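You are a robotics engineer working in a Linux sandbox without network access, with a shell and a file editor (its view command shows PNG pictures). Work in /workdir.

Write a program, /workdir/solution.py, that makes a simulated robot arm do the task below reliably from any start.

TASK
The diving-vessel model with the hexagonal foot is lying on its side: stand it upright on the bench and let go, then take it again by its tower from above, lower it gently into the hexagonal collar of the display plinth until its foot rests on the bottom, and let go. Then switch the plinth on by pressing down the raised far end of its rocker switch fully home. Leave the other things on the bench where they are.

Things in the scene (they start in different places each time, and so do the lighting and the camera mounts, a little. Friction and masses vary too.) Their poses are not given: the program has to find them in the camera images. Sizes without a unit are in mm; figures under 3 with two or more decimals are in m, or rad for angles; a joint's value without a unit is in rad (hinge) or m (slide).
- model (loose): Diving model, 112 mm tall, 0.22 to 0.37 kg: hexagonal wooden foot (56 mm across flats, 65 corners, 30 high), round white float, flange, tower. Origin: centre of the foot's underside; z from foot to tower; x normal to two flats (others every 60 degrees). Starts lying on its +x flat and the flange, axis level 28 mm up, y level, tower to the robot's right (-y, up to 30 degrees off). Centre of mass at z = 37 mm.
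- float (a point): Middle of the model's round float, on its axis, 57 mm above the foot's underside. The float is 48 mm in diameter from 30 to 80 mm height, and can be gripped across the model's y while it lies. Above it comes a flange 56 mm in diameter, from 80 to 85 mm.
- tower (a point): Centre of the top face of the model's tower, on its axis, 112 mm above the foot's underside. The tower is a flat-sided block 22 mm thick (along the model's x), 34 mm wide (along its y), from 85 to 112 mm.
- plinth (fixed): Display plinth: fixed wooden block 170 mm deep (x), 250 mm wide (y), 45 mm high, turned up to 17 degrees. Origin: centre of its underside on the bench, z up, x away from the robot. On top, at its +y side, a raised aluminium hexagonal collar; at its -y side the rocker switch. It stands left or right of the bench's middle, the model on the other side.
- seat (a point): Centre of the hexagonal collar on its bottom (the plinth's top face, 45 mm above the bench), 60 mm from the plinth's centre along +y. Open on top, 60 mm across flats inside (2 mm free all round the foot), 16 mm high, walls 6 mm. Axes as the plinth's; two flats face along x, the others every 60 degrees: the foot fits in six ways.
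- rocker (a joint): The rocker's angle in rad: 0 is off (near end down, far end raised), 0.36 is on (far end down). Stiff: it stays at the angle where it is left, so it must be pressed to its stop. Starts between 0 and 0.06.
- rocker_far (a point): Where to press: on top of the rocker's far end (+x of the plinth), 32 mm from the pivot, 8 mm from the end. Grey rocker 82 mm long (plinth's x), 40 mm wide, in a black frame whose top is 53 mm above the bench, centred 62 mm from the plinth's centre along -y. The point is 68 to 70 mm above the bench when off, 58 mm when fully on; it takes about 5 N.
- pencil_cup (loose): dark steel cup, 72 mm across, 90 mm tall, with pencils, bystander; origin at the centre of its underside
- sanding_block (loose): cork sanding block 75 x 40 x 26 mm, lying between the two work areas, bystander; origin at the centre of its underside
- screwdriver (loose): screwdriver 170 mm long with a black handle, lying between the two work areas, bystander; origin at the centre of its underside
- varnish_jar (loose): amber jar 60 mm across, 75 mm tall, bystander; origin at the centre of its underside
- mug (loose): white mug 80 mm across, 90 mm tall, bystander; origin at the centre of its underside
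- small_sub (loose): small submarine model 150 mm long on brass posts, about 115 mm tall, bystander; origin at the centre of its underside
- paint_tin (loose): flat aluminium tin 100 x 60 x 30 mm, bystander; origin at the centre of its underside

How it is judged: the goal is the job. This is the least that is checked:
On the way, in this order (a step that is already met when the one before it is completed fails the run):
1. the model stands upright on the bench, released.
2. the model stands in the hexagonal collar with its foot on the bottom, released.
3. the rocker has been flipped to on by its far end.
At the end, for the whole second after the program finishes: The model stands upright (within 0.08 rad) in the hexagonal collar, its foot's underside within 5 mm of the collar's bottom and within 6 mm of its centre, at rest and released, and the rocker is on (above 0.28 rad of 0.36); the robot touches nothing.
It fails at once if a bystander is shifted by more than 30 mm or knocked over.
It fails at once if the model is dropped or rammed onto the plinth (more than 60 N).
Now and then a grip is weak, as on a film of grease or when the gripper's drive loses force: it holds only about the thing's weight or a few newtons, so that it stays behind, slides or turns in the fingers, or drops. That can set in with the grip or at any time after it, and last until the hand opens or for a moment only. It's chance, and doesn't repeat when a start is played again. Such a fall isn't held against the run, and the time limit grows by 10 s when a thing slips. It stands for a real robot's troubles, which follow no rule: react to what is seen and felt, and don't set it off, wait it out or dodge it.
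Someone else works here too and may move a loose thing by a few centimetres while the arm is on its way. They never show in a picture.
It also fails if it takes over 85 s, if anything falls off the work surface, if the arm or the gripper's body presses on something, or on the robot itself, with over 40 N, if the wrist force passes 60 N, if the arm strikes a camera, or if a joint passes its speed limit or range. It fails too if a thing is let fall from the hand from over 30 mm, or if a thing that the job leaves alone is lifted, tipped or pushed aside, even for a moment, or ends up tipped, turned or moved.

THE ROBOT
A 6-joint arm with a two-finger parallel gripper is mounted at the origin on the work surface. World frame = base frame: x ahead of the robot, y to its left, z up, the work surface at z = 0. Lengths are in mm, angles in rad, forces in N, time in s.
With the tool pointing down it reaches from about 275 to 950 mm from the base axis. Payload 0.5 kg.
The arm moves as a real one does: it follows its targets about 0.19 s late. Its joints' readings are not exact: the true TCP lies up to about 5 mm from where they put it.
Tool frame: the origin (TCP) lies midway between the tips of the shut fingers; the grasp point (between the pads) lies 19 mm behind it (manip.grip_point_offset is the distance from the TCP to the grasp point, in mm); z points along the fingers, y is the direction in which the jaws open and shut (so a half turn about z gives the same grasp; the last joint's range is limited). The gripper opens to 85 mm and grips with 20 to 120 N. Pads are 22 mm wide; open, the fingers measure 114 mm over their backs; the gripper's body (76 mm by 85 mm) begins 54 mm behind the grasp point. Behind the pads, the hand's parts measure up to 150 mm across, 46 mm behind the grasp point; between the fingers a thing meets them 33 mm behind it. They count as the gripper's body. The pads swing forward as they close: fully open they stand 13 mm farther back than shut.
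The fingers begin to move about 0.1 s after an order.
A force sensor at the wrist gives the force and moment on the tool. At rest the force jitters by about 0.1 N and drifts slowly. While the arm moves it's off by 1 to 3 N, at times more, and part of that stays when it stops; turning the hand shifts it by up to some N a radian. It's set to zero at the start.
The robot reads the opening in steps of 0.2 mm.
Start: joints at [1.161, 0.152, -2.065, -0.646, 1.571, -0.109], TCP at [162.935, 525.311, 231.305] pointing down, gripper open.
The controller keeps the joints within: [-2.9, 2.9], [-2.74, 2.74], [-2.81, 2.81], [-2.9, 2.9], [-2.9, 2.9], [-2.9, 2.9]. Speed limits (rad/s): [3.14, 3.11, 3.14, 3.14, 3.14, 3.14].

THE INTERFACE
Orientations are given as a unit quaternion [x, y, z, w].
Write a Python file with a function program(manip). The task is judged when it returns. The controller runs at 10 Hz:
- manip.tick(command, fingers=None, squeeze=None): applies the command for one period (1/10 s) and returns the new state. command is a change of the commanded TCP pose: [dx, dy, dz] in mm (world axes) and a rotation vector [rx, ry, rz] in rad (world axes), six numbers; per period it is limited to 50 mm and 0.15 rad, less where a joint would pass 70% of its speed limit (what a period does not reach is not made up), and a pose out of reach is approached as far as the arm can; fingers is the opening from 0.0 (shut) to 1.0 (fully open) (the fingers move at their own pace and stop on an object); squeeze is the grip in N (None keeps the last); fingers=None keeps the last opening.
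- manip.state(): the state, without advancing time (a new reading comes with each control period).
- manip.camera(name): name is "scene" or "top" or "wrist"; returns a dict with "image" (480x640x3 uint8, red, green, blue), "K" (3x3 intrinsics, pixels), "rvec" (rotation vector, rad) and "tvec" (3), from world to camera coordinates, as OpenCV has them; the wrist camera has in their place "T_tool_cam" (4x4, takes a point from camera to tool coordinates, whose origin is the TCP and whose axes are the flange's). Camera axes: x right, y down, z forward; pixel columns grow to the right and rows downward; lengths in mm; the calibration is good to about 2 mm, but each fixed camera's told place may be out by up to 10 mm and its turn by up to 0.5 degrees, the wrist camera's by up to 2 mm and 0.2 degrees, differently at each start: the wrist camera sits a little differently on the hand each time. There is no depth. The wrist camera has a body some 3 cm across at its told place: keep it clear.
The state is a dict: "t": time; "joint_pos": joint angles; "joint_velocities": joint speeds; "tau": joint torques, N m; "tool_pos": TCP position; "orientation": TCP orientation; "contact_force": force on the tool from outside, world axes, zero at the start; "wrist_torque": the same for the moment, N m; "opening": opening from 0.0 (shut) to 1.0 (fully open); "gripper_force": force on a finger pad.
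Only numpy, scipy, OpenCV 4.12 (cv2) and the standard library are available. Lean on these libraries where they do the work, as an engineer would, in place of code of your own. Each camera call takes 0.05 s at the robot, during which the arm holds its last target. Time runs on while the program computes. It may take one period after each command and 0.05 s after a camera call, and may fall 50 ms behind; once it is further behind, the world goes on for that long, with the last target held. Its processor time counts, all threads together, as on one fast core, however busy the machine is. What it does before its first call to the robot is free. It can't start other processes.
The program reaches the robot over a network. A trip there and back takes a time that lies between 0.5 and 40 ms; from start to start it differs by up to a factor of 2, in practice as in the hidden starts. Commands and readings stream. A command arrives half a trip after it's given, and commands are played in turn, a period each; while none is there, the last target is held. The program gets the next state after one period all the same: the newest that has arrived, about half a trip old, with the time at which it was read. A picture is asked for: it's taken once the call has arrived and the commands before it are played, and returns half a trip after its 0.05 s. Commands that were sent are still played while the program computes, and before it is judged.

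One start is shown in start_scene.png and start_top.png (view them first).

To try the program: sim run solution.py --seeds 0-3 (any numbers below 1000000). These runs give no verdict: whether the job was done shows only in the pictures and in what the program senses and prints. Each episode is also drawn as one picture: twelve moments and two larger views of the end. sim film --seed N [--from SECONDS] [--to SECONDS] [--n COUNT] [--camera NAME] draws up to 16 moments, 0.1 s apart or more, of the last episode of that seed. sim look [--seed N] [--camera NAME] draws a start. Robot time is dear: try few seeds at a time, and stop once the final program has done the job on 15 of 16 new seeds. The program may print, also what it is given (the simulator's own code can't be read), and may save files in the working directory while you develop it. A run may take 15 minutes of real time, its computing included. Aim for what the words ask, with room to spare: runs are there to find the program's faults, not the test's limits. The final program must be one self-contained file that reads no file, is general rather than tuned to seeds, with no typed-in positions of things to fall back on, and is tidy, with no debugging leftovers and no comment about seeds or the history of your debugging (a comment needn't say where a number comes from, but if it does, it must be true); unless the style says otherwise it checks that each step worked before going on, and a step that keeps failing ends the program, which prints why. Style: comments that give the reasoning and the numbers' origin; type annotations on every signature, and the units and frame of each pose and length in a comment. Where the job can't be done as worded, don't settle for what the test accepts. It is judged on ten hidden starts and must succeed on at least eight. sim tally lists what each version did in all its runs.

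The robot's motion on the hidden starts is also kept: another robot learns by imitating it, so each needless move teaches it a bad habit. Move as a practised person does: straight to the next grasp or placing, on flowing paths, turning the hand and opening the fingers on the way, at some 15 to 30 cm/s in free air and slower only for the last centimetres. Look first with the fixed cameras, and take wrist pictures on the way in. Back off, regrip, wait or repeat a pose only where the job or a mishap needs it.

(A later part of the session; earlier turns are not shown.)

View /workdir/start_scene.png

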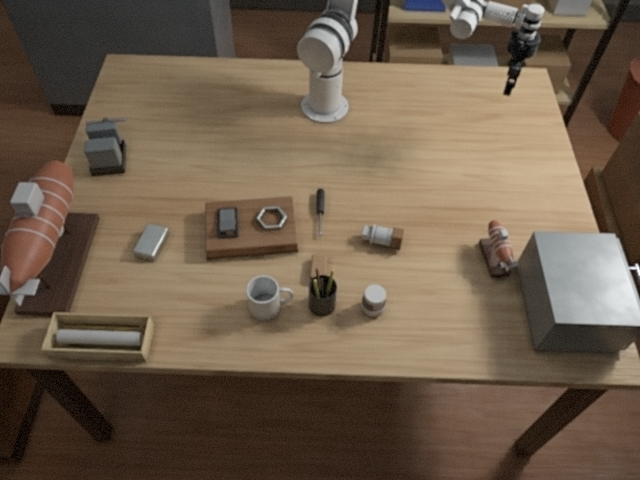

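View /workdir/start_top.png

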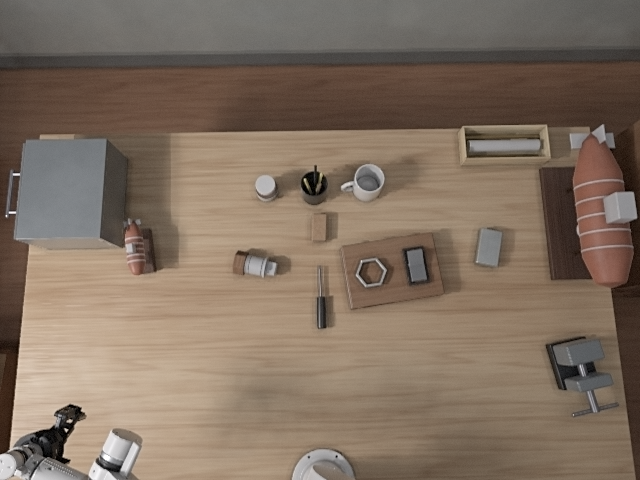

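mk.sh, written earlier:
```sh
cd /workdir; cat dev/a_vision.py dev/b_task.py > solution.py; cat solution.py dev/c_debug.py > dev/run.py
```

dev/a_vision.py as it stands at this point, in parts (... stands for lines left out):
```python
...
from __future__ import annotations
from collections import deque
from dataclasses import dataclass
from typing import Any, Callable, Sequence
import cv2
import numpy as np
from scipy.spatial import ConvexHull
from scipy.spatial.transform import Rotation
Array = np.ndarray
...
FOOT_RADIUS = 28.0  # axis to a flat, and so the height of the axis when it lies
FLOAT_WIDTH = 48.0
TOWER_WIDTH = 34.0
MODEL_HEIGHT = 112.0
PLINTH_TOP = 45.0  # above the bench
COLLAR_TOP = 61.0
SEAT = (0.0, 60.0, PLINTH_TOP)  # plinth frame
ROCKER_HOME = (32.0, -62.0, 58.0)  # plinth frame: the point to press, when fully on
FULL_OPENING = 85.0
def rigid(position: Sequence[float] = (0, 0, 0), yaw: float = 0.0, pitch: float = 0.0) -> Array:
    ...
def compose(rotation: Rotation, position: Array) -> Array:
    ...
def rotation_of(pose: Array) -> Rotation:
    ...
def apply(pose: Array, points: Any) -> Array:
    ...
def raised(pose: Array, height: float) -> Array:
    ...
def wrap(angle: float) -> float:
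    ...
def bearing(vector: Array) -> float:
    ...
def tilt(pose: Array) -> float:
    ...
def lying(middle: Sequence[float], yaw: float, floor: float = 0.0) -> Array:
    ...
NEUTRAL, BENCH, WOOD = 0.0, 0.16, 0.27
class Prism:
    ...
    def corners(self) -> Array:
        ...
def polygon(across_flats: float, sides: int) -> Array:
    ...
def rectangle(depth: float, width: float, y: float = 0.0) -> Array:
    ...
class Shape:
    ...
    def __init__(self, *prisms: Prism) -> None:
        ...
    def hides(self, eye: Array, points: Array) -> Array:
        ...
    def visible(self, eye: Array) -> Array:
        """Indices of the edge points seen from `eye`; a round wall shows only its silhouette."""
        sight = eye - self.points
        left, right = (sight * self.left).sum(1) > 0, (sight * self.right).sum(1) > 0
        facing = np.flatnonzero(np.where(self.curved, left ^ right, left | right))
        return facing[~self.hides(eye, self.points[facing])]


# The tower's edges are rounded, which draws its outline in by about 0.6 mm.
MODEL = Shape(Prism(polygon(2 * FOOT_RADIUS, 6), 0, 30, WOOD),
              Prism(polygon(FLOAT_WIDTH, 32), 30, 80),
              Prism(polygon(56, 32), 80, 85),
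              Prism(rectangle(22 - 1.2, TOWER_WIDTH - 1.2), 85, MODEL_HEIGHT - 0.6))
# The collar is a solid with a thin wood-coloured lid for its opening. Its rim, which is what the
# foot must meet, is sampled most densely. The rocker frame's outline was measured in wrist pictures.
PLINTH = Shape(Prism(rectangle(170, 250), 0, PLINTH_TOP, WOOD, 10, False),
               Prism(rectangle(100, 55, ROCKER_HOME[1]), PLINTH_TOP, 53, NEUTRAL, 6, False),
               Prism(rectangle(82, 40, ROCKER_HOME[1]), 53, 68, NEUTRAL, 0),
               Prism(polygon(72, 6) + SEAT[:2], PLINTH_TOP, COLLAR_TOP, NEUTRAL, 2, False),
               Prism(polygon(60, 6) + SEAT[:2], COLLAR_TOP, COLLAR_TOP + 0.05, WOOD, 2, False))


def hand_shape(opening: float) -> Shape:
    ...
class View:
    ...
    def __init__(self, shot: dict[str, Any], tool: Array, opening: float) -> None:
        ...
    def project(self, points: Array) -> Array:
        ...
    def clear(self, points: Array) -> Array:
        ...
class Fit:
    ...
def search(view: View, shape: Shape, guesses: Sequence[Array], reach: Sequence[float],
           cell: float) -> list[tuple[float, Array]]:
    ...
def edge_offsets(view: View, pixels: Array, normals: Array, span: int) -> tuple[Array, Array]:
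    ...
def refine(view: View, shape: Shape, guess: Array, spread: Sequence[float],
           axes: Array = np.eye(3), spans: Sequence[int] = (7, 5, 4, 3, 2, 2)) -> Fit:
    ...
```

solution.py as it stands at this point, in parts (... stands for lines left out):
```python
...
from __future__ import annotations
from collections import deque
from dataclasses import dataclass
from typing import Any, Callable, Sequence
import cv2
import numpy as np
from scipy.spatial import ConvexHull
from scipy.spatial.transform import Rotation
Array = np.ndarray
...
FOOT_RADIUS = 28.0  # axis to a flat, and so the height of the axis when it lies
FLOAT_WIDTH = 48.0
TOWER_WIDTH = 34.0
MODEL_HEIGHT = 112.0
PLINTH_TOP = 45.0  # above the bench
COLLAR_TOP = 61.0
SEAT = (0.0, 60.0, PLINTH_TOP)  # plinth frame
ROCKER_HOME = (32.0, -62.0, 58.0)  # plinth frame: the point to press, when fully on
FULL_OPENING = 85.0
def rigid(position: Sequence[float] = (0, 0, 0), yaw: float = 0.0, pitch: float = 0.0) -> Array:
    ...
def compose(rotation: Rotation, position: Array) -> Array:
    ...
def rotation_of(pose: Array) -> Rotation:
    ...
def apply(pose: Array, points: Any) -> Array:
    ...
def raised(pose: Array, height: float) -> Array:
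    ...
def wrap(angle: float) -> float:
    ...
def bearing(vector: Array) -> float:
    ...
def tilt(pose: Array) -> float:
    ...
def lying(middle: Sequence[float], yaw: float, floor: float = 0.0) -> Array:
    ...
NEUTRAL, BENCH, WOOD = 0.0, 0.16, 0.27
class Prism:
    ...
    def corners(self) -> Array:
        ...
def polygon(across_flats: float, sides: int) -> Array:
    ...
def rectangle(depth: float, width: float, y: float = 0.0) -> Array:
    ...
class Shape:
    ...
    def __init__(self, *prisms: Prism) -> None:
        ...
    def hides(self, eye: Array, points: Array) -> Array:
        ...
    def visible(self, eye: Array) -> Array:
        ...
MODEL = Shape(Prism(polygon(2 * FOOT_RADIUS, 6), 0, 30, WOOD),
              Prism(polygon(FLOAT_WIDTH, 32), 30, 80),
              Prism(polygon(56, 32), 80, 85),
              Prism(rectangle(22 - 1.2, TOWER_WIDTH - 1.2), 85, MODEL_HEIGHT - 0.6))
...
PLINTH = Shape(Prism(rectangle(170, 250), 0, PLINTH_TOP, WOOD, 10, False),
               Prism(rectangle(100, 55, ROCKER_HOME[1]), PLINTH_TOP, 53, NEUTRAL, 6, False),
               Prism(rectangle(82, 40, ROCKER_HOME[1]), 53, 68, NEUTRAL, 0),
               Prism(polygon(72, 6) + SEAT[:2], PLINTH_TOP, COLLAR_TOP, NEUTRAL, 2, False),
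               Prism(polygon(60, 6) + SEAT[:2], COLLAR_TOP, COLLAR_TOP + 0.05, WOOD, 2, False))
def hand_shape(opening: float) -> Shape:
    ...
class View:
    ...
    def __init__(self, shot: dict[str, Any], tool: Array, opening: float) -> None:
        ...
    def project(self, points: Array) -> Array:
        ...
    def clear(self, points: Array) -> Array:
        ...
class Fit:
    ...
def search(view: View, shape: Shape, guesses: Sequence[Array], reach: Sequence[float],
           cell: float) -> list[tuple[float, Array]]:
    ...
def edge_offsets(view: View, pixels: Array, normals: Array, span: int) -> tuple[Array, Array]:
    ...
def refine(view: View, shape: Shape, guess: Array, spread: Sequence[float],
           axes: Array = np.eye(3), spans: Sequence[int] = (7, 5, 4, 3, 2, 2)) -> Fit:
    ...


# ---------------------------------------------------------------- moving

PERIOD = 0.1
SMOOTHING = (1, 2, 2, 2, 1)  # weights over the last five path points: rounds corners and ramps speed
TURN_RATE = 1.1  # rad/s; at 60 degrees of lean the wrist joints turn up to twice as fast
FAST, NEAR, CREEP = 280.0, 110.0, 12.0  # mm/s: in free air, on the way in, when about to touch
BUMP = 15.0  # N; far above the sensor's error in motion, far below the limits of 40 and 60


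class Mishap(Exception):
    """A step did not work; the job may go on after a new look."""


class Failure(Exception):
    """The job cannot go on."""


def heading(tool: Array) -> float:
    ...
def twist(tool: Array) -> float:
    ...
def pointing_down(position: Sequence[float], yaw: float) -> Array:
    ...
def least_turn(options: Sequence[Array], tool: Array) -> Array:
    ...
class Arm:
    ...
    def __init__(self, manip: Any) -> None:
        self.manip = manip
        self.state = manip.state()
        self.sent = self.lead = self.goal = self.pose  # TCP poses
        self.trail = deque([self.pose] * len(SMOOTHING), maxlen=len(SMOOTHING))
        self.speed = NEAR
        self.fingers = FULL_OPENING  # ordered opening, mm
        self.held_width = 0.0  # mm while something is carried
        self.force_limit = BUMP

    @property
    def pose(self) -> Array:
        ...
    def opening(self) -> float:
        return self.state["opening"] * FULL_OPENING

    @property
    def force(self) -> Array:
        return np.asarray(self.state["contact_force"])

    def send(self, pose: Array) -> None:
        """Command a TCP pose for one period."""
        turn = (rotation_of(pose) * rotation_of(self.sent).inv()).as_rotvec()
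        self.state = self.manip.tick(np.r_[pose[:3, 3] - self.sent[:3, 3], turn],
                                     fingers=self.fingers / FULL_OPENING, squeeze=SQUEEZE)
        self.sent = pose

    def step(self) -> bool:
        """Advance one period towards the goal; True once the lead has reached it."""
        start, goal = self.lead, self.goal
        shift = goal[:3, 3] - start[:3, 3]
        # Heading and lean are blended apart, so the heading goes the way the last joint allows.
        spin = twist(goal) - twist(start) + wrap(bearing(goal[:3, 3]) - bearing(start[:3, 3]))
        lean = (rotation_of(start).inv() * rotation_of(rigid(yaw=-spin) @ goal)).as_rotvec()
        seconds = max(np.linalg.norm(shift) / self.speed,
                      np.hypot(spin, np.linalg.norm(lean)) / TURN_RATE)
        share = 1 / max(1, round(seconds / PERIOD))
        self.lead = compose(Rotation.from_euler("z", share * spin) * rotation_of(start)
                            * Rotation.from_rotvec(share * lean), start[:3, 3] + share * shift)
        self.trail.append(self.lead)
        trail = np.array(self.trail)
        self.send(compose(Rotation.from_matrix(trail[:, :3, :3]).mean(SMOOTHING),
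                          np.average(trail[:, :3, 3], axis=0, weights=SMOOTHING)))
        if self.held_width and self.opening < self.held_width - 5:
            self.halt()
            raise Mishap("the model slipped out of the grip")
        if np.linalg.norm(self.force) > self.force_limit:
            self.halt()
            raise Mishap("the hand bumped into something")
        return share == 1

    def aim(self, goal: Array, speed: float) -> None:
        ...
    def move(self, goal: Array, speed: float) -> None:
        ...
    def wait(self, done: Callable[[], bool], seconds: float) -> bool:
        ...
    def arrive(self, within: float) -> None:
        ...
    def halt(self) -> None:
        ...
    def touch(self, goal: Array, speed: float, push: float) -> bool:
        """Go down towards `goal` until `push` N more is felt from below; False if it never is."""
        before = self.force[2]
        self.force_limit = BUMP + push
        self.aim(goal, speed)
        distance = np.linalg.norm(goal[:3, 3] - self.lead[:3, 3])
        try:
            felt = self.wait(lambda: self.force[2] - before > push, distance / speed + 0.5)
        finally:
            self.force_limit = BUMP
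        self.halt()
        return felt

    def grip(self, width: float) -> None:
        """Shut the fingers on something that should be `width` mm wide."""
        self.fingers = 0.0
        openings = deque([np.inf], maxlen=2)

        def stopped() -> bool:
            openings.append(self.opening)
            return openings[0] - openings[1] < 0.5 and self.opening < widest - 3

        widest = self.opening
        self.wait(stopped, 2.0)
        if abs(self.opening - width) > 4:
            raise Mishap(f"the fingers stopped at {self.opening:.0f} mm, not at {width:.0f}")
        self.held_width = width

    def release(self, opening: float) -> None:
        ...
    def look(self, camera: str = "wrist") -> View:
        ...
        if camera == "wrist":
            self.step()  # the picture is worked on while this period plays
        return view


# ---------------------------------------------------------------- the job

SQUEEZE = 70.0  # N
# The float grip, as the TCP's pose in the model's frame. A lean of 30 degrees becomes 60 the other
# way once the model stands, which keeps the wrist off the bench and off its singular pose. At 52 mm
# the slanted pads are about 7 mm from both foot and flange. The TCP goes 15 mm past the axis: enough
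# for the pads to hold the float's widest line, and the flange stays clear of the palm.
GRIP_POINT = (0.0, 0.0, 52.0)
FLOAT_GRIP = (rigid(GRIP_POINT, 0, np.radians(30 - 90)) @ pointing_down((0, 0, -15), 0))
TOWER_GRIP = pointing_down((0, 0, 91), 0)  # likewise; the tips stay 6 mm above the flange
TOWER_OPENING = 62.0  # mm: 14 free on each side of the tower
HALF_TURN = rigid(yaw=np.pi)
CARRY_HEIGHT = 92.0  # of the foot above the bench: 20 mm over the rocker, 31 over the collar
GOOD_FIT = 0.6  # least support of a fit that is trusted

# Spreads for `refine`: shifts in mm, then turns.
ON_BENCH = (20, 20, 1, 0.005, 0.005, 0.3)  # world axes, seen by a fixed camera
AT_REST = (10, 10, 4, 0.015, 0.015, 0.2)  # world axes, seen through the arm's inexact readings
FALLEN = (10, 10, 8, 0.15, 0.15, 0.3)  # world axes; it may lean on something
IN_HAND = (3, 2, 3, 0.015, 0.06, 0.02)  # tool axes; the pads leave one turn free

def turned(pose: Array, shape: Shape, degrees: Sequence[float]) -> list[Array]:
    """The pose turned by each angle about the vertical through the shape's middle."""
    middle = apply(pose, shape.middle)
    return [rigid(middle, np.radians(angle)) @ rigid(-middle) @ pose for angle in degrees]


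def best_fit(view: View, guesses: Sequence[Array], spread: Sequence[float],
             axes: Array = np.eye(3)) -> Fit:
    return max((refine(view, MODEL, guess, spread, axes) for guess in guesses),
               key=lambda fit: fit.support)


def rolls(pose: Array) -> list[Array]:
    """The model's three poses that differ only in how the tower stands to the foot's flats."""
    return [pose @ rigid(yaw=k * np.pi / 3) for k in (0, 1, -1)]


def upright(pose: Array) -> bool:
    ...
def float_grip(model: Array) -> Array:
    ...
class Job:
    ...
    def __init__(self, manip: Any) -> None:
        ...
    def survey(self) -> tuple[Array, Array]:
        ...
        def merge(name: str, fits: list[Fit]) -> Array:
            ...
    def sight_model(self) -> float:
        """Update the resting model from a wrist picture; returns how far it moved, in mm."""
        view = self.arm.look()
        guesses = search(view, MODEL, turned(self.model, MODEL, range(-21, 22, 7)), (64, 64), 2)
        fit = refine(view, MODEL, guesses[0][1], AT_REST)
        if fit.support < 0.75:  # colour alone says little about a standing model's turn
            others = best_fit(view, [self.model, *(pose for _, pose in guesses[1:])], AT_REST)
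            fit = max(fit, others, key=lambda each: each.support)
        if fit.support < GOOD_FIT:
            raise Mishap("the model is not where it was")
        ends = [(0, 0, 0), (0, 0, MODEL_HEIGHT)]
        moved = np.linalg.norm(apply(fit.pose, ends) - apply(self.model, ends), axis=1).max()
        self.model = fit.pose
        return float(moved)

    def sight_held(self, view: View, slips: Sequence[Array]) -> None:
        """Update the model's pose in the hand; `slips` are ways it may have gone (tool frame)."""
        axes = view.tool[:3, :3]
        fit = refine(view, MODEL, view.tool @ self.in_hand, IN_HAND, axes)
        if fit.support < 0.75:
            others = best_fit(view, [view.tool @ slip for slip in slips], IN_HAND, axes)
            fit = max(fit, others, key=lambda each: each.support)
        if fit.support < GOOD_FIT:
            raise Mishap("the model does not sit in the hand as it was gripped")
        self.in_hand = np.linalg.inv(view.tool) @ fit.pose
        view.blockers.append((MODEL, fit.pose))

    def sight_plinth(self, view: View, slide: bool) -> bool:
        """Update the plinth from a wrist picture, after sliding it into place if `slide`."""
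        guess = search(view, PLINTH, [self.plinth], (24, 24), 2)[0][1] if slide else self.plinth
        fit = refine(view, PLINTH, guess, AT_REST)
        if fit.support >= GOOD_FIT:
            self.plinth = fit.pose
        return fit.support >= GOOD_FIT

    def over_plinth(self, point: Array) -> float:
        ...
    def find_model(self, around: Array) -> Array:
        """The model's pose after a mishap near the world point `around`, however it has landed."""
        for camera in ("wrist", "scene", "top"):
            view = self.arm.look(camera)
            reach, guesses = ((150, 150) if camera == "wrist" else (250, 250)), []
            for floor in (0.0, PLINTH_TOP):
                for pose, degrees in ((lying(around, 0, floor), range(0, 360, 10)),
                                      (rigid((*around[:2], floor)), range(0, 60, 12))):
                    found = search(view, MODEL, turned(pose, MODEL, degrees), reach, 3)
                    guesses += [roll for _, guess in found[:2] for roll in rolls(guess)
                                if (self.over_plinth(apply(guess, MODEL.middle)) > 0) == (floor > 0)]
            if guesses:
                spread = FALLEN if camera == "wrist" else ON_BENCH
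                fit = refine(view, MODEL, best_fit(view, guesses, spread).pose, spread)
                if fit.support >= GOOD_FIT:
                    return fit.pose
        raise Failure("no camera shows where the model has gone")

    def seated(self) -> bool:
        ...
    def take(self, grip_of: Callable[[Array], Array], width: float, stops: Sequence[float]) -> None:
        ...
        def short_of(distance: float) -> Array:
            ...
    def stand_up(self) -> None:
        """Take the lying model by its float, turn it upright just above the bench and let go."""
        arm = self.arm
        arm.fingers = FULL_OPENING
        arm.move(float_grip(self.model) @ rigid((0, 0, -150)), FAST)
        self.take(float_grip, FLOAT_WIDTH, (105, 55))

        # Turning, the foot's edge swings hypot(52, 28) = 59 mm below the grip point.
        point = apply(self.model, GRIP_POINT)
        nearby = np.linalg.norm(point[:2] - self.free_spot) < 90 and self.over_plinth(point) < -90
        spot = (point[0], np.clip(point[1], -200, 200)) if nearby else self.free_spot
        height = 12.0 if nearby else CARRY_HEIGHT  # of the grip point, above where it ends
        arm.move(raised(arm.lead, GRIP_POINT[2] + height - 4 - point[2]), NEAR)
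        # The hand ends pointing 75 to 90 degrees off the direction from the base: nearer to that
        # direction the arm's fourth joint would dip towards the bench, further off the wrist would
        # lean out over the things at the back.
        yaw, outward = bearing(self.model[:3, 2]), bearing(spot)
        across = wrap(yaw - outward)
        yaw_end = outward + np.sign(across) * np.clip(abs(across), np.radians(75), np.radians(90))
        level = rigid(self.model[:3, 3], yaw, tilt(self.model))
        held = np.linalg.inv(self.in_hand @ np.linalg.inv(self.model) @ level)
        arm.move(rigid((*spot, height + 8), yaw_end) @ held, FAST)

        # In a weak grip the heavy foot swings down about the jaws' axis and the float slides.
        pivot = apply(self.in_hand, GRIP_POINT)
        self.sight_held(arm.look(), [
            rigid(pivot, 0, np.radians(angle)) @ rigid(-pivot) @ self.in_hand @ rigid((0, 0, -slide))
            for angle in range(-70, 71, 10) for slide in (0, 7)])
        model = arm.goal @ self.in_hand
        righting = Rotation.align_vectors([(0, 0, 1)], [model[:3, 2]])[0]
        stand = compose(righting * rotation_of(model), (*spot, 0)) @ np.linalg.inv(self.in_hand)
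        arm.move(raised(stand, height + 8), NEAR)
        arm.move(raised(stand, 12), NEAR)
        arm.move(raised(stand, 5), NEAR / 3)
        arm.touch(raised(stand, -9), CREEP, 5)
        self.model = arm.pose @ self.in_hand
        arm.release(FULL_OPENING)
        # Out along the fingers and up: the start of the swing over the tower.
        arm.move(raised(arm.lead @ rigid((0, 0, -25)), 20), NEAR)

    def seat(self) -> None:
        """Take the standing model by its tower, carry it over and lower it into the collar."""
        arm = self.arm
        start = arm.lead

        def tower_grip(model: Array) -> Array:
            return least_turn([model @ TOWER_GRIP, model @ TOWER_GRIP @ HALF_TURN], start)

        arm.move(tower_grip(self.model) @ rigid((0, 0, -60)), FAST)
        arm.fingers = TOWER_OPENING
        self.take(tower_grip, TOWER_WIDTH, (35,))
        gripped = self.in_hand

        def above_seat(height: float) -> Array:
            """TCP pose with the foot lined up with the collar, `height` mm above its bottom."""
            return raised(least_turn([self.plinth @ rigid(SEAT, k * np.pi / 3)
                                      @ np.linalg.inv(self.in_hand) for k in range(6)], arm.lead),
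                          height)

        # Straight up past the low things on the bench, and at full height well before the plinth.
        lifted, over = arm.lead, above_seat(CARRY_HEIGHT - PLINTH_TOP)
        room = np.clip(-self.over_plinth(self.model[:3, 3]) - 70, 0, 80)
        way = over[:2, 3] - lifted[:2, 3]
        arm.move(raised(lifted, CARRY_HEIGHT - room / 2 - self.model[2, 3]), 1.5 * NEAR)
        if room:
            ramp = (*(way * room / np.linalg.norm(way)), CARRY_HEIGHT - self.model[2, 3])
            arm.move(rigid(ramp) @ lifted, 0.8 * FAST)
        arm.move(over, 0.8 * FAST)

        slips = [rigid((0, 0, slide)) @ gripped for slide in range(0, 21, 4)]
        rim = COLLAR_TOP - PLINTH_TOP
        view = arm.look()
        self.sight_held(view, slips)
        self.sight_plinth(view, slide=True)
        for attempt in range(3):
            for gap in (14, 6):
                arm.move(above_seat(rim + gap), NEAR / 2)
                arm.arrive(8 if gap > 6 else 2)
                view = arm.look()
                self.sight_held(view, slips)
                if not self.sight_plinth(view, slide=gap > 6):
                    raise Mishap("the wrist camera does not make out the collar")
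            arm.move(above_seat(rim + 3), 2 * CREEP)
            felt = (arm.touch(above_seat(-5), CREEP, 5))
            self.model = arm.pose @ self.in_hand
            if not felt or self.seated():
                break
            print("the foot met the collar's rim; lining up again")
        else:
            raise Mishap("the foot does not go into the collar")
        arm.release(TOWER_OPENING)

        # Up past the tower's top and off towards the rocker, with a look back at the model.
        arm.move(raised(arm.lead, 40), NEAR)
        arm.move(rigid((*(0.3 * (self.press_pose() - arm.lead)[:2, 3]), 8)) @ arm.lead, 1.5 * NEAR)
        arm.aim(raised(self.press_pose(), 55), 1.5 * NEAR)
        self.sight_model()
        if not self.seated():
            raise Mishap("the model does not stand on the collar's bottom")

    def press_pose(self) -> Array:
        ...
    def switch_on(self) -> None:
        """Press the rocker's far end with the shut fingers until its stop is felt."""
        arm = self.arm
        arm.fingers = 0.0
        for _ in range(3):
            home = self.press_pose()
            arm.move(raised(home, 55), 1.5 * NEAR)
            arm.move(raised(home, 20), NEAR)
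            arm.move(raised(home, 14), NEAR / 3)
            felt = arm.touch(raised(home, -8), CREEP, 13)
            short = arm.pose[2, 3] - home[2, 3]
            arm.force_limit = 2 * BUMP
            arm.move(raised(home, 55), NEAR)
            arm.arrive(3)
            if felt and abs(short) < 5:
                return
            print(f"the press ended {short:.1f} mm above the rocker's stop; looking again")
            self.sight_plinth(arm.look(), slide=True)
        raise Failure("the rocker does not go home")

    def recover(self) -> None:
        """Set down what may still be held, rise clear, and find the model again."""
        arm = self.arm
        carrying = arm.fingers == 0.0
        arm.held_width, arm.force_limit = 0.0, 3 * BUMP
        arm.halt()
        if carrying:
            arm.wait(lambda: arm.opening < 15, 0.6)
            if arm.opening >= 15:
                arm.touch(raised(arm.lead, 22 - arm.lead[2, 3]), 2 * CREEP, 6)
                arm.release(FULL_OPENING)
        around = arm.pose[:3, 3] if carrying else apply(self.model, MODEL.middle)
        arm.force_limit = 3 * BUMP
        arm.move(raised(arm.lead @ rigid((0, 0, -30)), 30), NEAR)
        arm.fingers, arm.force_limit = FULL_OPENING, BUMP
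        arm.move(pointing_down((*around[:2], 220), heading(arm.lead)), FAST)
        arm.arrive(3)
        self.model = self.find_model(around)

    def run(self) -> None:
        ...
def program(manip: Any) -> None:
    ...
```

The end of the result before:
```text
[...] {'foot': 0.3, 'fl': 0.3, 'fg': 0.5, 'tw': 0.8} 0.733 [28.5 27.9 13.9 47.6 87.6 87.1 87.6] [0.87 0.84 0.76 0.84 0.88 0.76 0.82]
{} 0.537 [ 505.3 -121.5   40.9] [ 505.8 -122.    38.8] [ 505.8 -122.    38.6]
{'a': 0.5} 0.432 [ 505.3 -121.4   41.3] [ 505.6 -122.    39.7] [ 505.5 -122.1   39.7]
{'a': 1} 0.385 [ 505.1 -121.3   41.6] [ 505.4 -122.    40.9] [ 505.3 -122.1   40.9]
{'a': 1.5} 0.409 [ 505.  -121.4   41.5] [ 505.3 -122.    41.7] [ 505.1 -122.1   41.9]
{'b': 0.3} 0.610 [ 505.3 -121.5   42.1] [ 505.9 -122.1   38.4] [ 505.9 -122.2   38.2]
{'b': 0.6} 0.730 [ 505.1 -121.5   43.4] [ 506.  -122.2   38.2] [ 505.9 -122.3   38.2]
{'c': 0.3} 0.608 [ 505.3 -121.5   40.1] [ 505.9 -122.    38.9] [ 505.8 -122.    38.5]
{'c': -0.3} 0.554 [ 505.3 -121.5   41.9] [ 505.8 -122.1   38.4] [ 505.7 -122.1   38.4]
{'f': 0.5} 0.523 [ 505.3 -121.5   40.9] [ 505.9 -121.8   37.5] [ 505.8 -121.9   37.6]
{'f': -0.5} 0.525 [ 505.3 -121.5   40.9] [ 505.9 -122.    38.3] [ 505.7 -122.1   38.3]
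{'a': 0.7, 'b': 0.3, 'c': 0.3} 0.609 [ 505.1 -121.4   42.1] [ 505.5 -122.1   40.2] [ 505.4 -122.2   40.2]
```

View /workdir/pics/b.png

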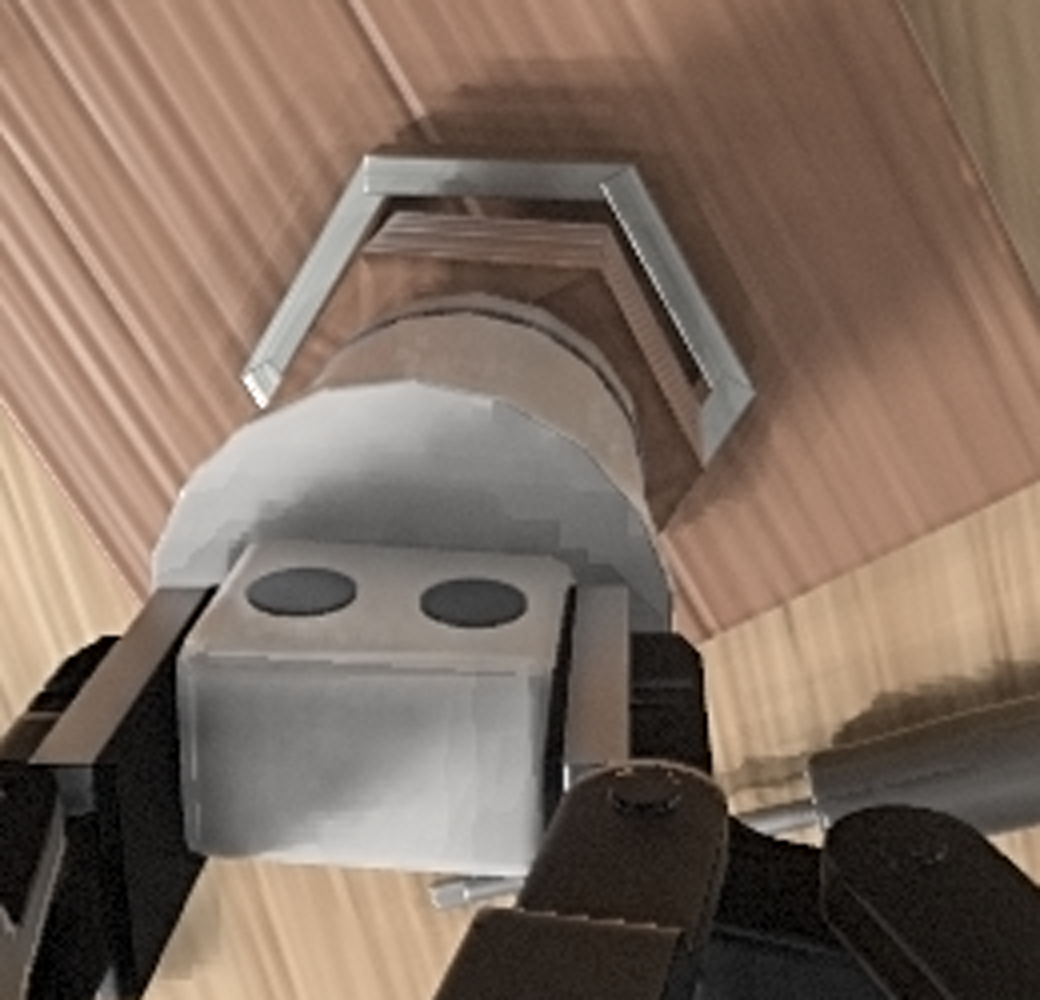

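```bash
cd /workdir; python3 - <<'E'
s=open('dev/a_vision.py').read()
a=s.index("# The tower's edges are rounded"); b=s.index("               Prism(rectangle(100, 55")
s=s[:a]+'''# Rounded edges and facets draw some outlines in from the true size. These amounts (mm) and the size
# of the rocker's frame were fitted to wrist pictures.
MODEL = Shape(Prism(polygon(2 * FOOT_RADIUS, 6), 0, 30, WOOD),
              Prism(polygon(FLOAT_WIDTH - 0.6, 32), 30, 80),
              Prism(polygon(56 - 0.8, 32), 80, 85),
              Prism(rectangle(22 - 1.4, TOWER_WIDTH - 1.4), 85, MODEL_HEIGHT - 0.7))
# The collar is a solid with a thin wood-coloured lid for its opening. Its rim, which is what the
# foot must meet, is sampled most densely. The rocker moves, so it gives colour but no edges.
PLINTH = Shape(Prism(rectangle(170 - 2, 250 - 2), 0, PLINTH_TOP - 1, WOOD, 10, False),
'''+s[b:]
open('dev/a_vision.py','w').write(s)

s=open('dev/b_task.py').read()
def rep(x,y):
    global s
    assert s.count(x)==1,x
    s=s.replace(x,y)
def between(x,y,new):
    global s
    a=s.index(x); b=s.index(y,a); s=s[:a]+new+s[b:]
between("FAST, NEAR, CREEP","\n\nclass Mishap",'''FAST, NEAR = 280.0, 110.0  # mm/s: in free air and on the way in
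CREEP = 14.0  # mm/s; hard contact gives some 10 N a mm and the arm takes 0.2 s to stop: under 30 N
BUMP = 14.0  # N of sudden change: far above the sensor's error in motion, far below the limits
SQUEEZE = 70.0  # N
''')
rep("SQUEEZE = 70.0  # N\n# The float","# The float")
rep("        self.force_limit = BUMP\n\n    @property\n    def pose","""        self.forces = deque([self.force], maxlen=8)  # their median is the sensor's present offset
        self.contact_until = 0.0  # until this time a force is expected, and no bump
        self.trim = np.zeros(3)  # mm added to the path to cancel the joints' sticking

    @property
    def pose""")
between("    def send(","    def step(",'''    def send(self, pose: Array) -> None:
        """Command a TCP pose for one period, within the controller's limits so that none is lost."""
        shift = pose[:3, 3] - self.sent[:3, 3]
        turn = (rotation_of(pose) * rotation_of(self.sent).inv()).as_rotvec()
        command = np.r_[shift, turn] / max(1, np.linalg.norm(shift) / 45, np.linalg.norm(turn) / 0.13)
        self.forces.append(self.force)
        self.state = self.manip.tick(command, fingers=self.fingers / FULL_OPENING, squeeze=SQUEEZE)
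        self.sent = compose(Rotation.from_rotvec(command[3:]) * rotation_of(self.sent),
                            self.sent[:3, 3] + command[:3])

''')
between("                          np.average(trail","        return share == 1",'''                          np.average(trail[:, :3, 3], axis=0, weights=SMOOTHING) + self.trim))
        if self.held_width and self.opening < self.held_width - 6:
            self.halt(self.sent)
            raise Mishap("the model slipped out of the grip")
        if (self.state["t"] > self.contact_until
                and np.linalg.norm(self.force - np.median(self.forces, axis=0)) > BUMP):
            self.halt(self.pose)
            raise Mishap("the hand bumped into something")
''')
between("    def halt(","    def grip(",'''    def halt(self, pose: Array) -> None:
        """Drop the rest of the path and hold `pose`; at the hand's own, it presses no further."""
        self.lead = self.goal = pose
        self.trail.extend([pose] * len(SMOOTHING))
        self.trim = np.zeros(3)
        self.contact_until = self.state["t"] + 0.7
        self.send(pose)

    def touch(self, legs: Sequence[tuple[Array, float]], push: float) -> bool:
        """Go down (TCP pose, speed) legs until `push` N is felt from below; False if it never is."""
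        offset = np.median(self.forces, axis=0)
        legs, overrun = deque(legs), 0
        sent = deque([self.sent] * 3, maxlen=3)
        while overrun < len(SMOOTHING):
            self.contact_until = self.state["t"] + 1
            if legs:
                self.aim(*legs[0])
            if self.step() and legs:
                legs.popleft()
            overrun += not legs
            felt = self.force - offset
            if felt[2] > push or np.linalg.norm(felt) > BUMP:
                break
            # At a creep the joints stick and the hand strays up to 2 mm sideways from where it was
            # sent two periods before. Half of what is not yet made up is taken off each period.
            sent.append(self.sent)
            stray = (self.pose - sent[0])[:2, 3]
            self.trim[:2] = np.clip((self.trim[:2] - stray) / 2, -2, 2)
        self.halt(self.pose)
        return overrun < len(SMOOTHING)

''')
rep("""        self.fingers = 0.0
        openings""","""        self.fingers = 0.0
        self.contact_until = self.state["t"] + 1  # the pads swing forward and press the thing down
        openings""")
rep("pointing_down((0, 0, -15), 0))","pointing_down((0, 0, -16), 0))"); rep("goes 15 mm past","goes 16 mm past")
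between("        guesses = search(view, MODEL, turned(self.model","        if fit.support < GOOD_FIT:",'''        fit = refine(view, MODEL, self.model, AT_REST)
        if fit.support < SURE_FIT:  # the fixed cameras' error, or someone has moved it
            found = search(view, MODEL, turned(self.model, MODEL, range(-28, 29, 7)), (64, 64), 2)
            fit = improve(fit, view, [pose for _, pose in found], AT_REST)
''')
between("        if fit.support < 0.75:\n","        if fit.support < GOOD_FIT:",'''        fit = improve(fit, view, [view.tool @ slip for slip in slips], IN_HAND, axes)
''')
between("def best_fit(","def rolls(",'''def improve(fit: Fit, view: View, guesses: Sequence[Array], spread: Sequence[float],
            axes: Array = np.eye(3)) -> Fit:
    """Fit the model from one guess after another until a fit is sure; returns the best."""
    for guess in guesses:
        if fit.support >= SURE_FIT:
            break
        fit = max(fit, refine(view, MODEL, guess, spread, axes), key=lambda each: each.support)
    return fit


''')
rep("GOOD_FIT = 0.6  # least support of a fit that is trusted","GOOD_FIT, SURE_FIT = 0.6, 0.72  # support at which a fit is trusted, and no better one is sought")
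between("            reach, guesses = ((150","        raise Failure(\"no camera",'''            reach, spread = ((150, 150), FALLEN) if camera == "wrist" else ((250, 250), ON_BENCH)
            guesses = []
            for floor in (0.0, PLINTH_TOP):
                flat = search(view, MODEL, turned(lying(around, 0, floor), MODEL, range(0, 360, 10)),
                              reach, 3)
                # Colour says little about a standing model's turn, so the edges try every one.
                standing = search(view, MODEL, [rigid((*around[:2], floor))], reach, 2)[0][1]
                guesses += [roll for guess in (flat[0][1], flat[1][1],
                                               *turned(standing, MODEL, range(0, 60, 12)))
                            if (self.over_plinth(apply(guess, MODEL.middle)) > 0) == (floor > 0)
                            for roll in rolls(guess)]
            fits = [refine(view, MODEL, guess, spread) for guess in guesses]
            if fits:
                fit = refine(view, MODEL, max(fits, key=lambda each: each.support).pose, spread)
                if fit.support >= GOOD_FIT:
                    return fit.pose
''')
between("        height = 12.0 if nearby","        # The hand ends",'''        height = 22.0 if nearby else CARRY_HEIGHT  # of the foot once it hangs upright
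        arm.move(raised(arm.lead, GRIP_POINT[2] + height - 8 - point[2]), NEAR)
''')
rep("arm.move(rigid((*spot, height + 8), yaw_end) @ held, FAST)","arm.move(rigid((*spot, height), yaw_end) @ held, FAST)\n        arm.aim(raised(arm.lead, -10), NEAR / 3)")
between("        arm.move(raised(stand, height + 8)","        self.model = arm.pose @ self.in_hand\n        arm.release(FULL",'''        arm.move(raised(stand, 16), NEAR)
        # The readings' and the camera's errors add up to some 7 mm in the bench's height. The
        # leaning hand gives more than an upright one, so it may come down a little faster.
        arm.touch([(raised(stand, 8), NEAR / 3), (raised(stand, -15), 1.3 * CREEP)], 4.5)
''')
rep("rigid((0, 0, -60)), FAST)","rigid((0, 0, -50)), FAST)")
between("        view = arm.look()\n        self.sight_held(view, slips)\n        self.sight_plinth(view, slide=True)","        arm.release(TOWER_OPENING)",'''
        def line_up() -> float:
            """See foot and collar in one picture, which cancels the camera's error; mm to go."""
            view = arm.look()
            self.sight_held(view, slips)
            if not self.sight_plinth(view):
                return np.inf
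            return float(np.linalg.norm((above_seat(0) - arm.goal)[:2, 3]))

        arm.aim(above_seat(rim + 12), NEAR / 2)
        line_up()
        arm.move(above_seat(rim + 12), NEAR / 2)
        for _ in range(5):
            arm.move(above_seat(rim + 8), 2 * CREEP)
            arm.aim(above_seat(rim + 4), CREEP)
            if line_up() < 2.5:
                felt = arm.touch([(above_seat(3), CREEP), (above_seat(-5), CREEP / 2)], 5)
                self.model = arm.pose @ self.in_hand
                if self.seated() or not felt:  # nothing felt: it has slid down in a weak grip
                    break
                print("the foot met the collar's rim; lining up again")
            arm.move(above_seat(rim + 8), NEAR / 3)
            arm.arrive(2)
        else:
            raise Mishap("the foot does not go into the collar")
''')
between("    def sight_plinth(","        if fit.support >= GOOD_FIT:\n            self.plinth",'''    def sight_plinth(self, view: View) -> bool:
        """Update the plinth from a wrist picture; False if it is not made out."""
        guesses = [self.plinth, search(view, PLINTH, [self.plinth], (24, 24), 2)[0][1]]
        fit = max((refine(view, PLINTH, guess, AT_REST) for guess in guesses),
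                  key=lambda each: each.support)
''')
between("            arm.move(raised(home, 20), NEAR)","            arm.move(raised(home, 55), NEAR)",'''            arm.move(raised(home, 22), NEAR)
            # The rocker gives at about 5 N, so twice that is its stop.
            felt = arm.touch([(raised(home, 15), NEAR / 3), (raised(home, 4), 1.3 * CREEP),
                              (raised(home, -8), 0.6 * CREEP)], 11)
            short = arm.pose[2, 3] - home[2, 3]
''')
rep("arm.look(), slide=True)","arm.look())")
between("        arm.held_width, arm.force_limit","        arm.move(pointing_down((*around",'''        arm.held_width = 0.0
        arm.halt(arm.sent)
        if carrying and not arm.wait(lambda: arm.opening < 15, 0.6):
            arm.touch([(raised(arm.lead, 15 - arm.lead[2, 3]), CREEP)], 5)
            arm.release(FULL_OPENING)
        around = arm.pose[:3, 3] if carrying else apply(self.model, MODEL.middle)
        arm.move(raised(arm.lead @ rigid((0, 0, -30)), 30), NEAR)
        arm.fingers = FULL_OPENING
''')
open('dev/b_task.py','w').write(s)
s=open('dev/c_debug.py').read()
s=s.replace("a[0][2,3]","a[0][-1][0][2,3]")
open('dev/c_debug.py','w').write(s)
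E
sh dev/mk.sh; sim run dev/run.py --seeds 0-3
```

```text
seed 0: ran (60.09 s, 0.89 s of it while the program computed)
  peaks (forces smoothed over 0.04 s; joint_speed as a share of its limit): {'wrist_N': 22.94, 'joint_speed': 0.34}
  printed:
    tag 06273
      4.0 sight_model [ 576.1 -187.2   26.7] tilt 90.2 moved 6.3 n=2 sup 0.84
      4.6 sight_model [ 575.8 -187.4   26.5] tilt 90.7 moved 0.8 n=1 sup 0.86
      6.4 grip 45.9 gf 72 F [-4.8 -8.7 11.9]
    7.0 s: the hand bumped into something
      8.6 touch False [ 572.7 -177.5   15.7] above goal 0.7 F [ 0.4 -6.2 -5.2]
     10.7 find_model [ 575.3 -185.1   24.6] tilt 88.8 n=22 sup 0.83
     11.9 sight_model [ 575.  -185.9   25.7] tilt 89.5 moved 1.9 n=1 sup 0.91
     12.5 sight_model [ 574.5 -185.8   25.7] tilt 90.3 moved 1.0 n=1 sup 0.83
     14.3 grip 46.0 gf 72 F [-4.8 -8.5 11.7]
    14.9 s: the hand bumped into something
     16.5 touch False [ 571.4 -176.    15.6] above goal 0.6 F [ 0.6 -5.8 -5.2]
     18.7 find_model [ 574.1 -183.9   24.2] tilt 89.0 n=22 sup 0.83
     19.9 sight_model [ 573.8 -184.6   25.5] tilt 89.7 moved 1.9 n=1 sup 0.92
     20.5 sight_model [ 573.4 -184.7   25.7] tilt 90.5 moved 1.1 n=1 sup 0.83
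     22.3 grip 46.0 gf 72 F [-4.9 -8.6 11.9]
    22.9 s: the hand bumped into something
     24.5 touch False [ 570.1 -174.8   15.6] above goal 0.6 F [ 0.1 -6.4 -4.9]
     26.7 find_model [ 572.9 -182.7   24.1] tilt 89.0 n=22 sup 0.85
     28.0 sight_model [ 572.6 -183.4   26.1] tilt 89.6 moved 2.6 n=1 sup 0.90
     28.6 sight_model [ 572.3 -183.9   26.4] tilt 90.4 moved 1.3 n=1 sup 0.82
     30.4 grip 45.9 gf 73 F [ 0.4 -8.6  1.1]
    31.2 s: the model slipped out of the grip
     32.9 find_model [ 572.1 -182.4   24.3] tilt 89.0 n=22 sup 0.84
     34.2 sight_model [ 571.8 -183.3   26.2] tilt 89.6 moved 2.5 n=1 sup 0.92
     34.8 sight_model [ 571.5 -183.7   26.3] tilt 90.3 moved 1.0 n=1 sup 0.83
     36.6 grip 45.9 gf 72 F [ 0.7 -7.3  0.5]
     38.6 sight_held [-44.7   0.4  11.7] [ 0.868  0.006 -0.496] n=1 sup 0.77
     40.4 touch True [ 571.9 -196.4   37.8] above goal 8.2 F [-4.3 -3.5  9.6]
     42.3 sight_model [ 573.3 -182.1   47.6] tilt 0.8 moved 4.0 n=1 sup 0.90
     43.8 grip 32.3 gf 72 F [-0.9 -6.3  5.7]
    44.5 s: the model slipped out of the grip
     46.0 find_model [ 572.3 -181.7   49.6] tilt 1.6 n=22 sup 0.82
     46.8 sight_model [ 572.  -181.9   48. ] tilt 1.3 moved 1.7 n=1 sup 0.78
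     48.2 grip 32.5 gf 72 F [-5.3 -5.3 13.4]
     50.7 sight_held [ 0.7  2.  93.3] [-0.013 -0.013 -1.   ] n=3 sup 0.75
     50.7 sight_plinth [598.8 271.4  42.1] tilt 0.7 yaw -16.5 n=2 sup 0.93
     51.3 sight_held [ 0.7  2.1 92.7] [-0.01  -0.012 -1.   ] n=1 sup 0.75
     51.3 sight_plinth [598.8 269.5  40.2] tilt 0.5 yaw -16.6 n=2 sup 0.93
     54.0 touch True [600.8 270.3 133.3] above goal 5.4 F [-4.6 -6.6  7.6]
     55.1 sight_model [599.5 270.4  93.8] tilt 0.3 moved 1.4 n=1 sup 0.78
     57.7 touch True [595.7 142.5  54.9] above goal 10.5 F [-11.1 -12.3  19.8]
    done: the model is in the collar and the rocker is on
seed 1: ran (23.98 s)
  peaks (forces smoothed over 0.04 s; joint_speed as a share of its limit): {'wrist_N': 26.19, 'joint_speed': 0.33}
  printed:
    tag 68399
      3.4 sight_model [573.  191.7  28. ] tilt 90.0 moved 6.0 n=1 sup 0.87
      4.0 sight_model [572.9 190.6  27.7] tilt 90.0 moved 1.1 n=1 sup 0.83
      5.8 grip 45.9 gf 71 F [-4.9  2.5  2.3]
      7.7 sight_held [-45.1  -1.2  14.4] [ 0.866 -0.003 -0.499] n=1 sup 0.73
      9.4 touch True [576.4 180.8  39.9] above goal 8.6 F [-9.9  2.4  9.8]
     11.4 sight_model [574.8 194.2  46.9] tilt 1.0 moved 4.7 n=1 sup 0.83
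     12.8 grip 32.5 gf 70 F [-4.9  2.4  2.9]
     14.8 sight_held [ 0.4  0.6 91.5] [-0.006 -0.013 -1.   ] n=1 sup 0.82
     14.8 sight_plinth [ 505.1 -121.3   41.6] tilt 0.3 yaw 15.3 n=2 sup 0.96
     15.3 sight_held [ 0.6  0.6 90.7] [-0.005 -0.012 -1.   ] n=1 sup 0.78
     15.3 sight_plinth [ 505.4 -121.7   41.2] tilt 0.5 yaw 15.3 n=2 sup 0.97
     17.8 touch True [ 507.  -121.4  132.9] above goal 6.0 F [-8.3  5.  10.3]
     18.9 sight_model [ 506.6 -122.1   94.1] tilt 0.2 moved 1.0 n=1 sup 0.79
     21.6 touch True [ 567.2 -231.    54.5] above goal 9.2 F [-12.1   7.3  24.6]
    done: the model is in the collar and the rocker is on
seed 2: ran (25.82 s)
  peaks (forces smoothed over 0.04 s; joint_speed as a share of its limit): {'wrist_N': 25.96, 'joint_speed': 0.36}; upsets: ['model was moved 19 mm at 3.0 s']
  printed:
    tag 87564
      3.8 sight_model [ 540.5 -207.9   25.7] tilt 90.0 moved 19.2 n=2 sup 0.88
      4.4 sight_model [ 540.5 -208.3   25.6] tilt 90.1 moved 0.5 n=1 sup 0.88
      6.2 grip 46.0 gf 71 F [-4.2  0.9  3.3]
      8.2 sight_held [-44.    0.3  11.1] [ 0.868  0.003 -0.497] n=1 sup 0.76
     10.0 touch True [ 538.2 -212.8   36.8] above goal 8.1 F [-10.2   5.7  18.3]
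     12.0 sight_model [ 544.2 -198.8   46.1] tilt 0.8 moved 3.6 n=1 sup 0.91
     13.4 grip 32.5 gf 73 F [-4.6  2.2 10.9]
     16.2 sight_held [-0.3  1.1 92.3] [-0.001 -0.01  -1.   ] n=3 sup 0.73
     16.2 sight_plinth [577.7 272.3  42.2] tilt 0.3 yaw -14.0 n=2 sup 0.90
     16.7 sight_held [-0.4  1.3 91.4] [ 0.005 -0.009 -1.   ] n=1 sup 0.77
     16.7 sight_plinth [577.5 271.6  41.2] tilt 0.3 yaw -14.1 n=2 sup 0.87
     19.5 touch True [578.  272.8 131.2] above goal 3.6 F [-8.5  0.8  9. ]
     20.6 sight_model [577.8 272.6  92.3] tilt 0.5 moved 1.0 n=1 sup 0.74
     23.4 touch True [579.8 144.8  54.9] above goal 9.5 F [-10.3  -6.4  22.7]
    done: the model is in the collar and the rocker is on
seed 3: ran (24.72 s, 0.12 s of it while the program computed)
  peaks (forces smoothed over 0.04 s; joint_speed as a share of its limit): {'wrist_N': 22.7, 'joint_speed': 0.33}; upsets: ['model was moved 25 mm at 2.0 s']
  printed:
    tag 30896
      3.8 sight_model [525.5 181.4  26.9] tilt 90.1 moved 32.9 n=2 sup 0.86
      4.5 sight_model [525.1 181.1  26.4] tilt 90.5 moved 1.1 n=1 sup 0.86
      6.3 grip 45.9 gf 71 F [-2.2 -1.8  1.6]
      8.5 sight_held [-43.6   0.   11.5] [ 0.867  0.003 -0.498] n=1 sup 0.76
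     10.2 touch True [530.9 170.2  38. ] above goal 9.5 F [-10.3  -2.6  19.8]
     12.2 sight_model [528.1 183.5  48.4] tilt 0.9 moved 3.9 n=1 sup 0.88
     13.6 grip 32.5 gf 72 F [-6.  -2.9 13.9]
     15.5 sight_held [ 0.4  1.4 92. ] [ 0.004 -0.009 -1.   ] n=1 sup 0.81
     15.5 sight_plinth [ 496.2 -121.    42.2] tilt 0.3 yaw 2.4 n=2 sup 0.99
     16.1 sight_held [ 0.5  1.7 91.9] [ 0.004 -0.011 -1.   ] n=1 sup 0.72
     16.1 sight_plinth [ 497.6 -119.    42. ] tilt 0.3 yaw 2.8 n=2 sup 0.97
     18.6 touch True [ 499.8 -119.5  134.3] above goal 5.4 F [-10.5   4.2  16.5]
     19.6 sight_model [ 499.3 -119.8   94.9] tilt 0.1 moved 0.8 n=1 sup 0.78
     22.3 touch True [ 534.1 -239.1   55. ] above goal 8.6 F [-7.6  1.8 21.4]
    done: the model is in the collar and the rocker is on
seed 0 drawn, picture: /workdir/pics/film_20_0.png
seed 1 drawn, picture: /workdir/pics/film_20_1.png
seed 2 drawn, picture: /workdir/pics/film_20_2.png
seed 3 drawn, picture: /workdir/pics/film_20_3.png
4 run
```

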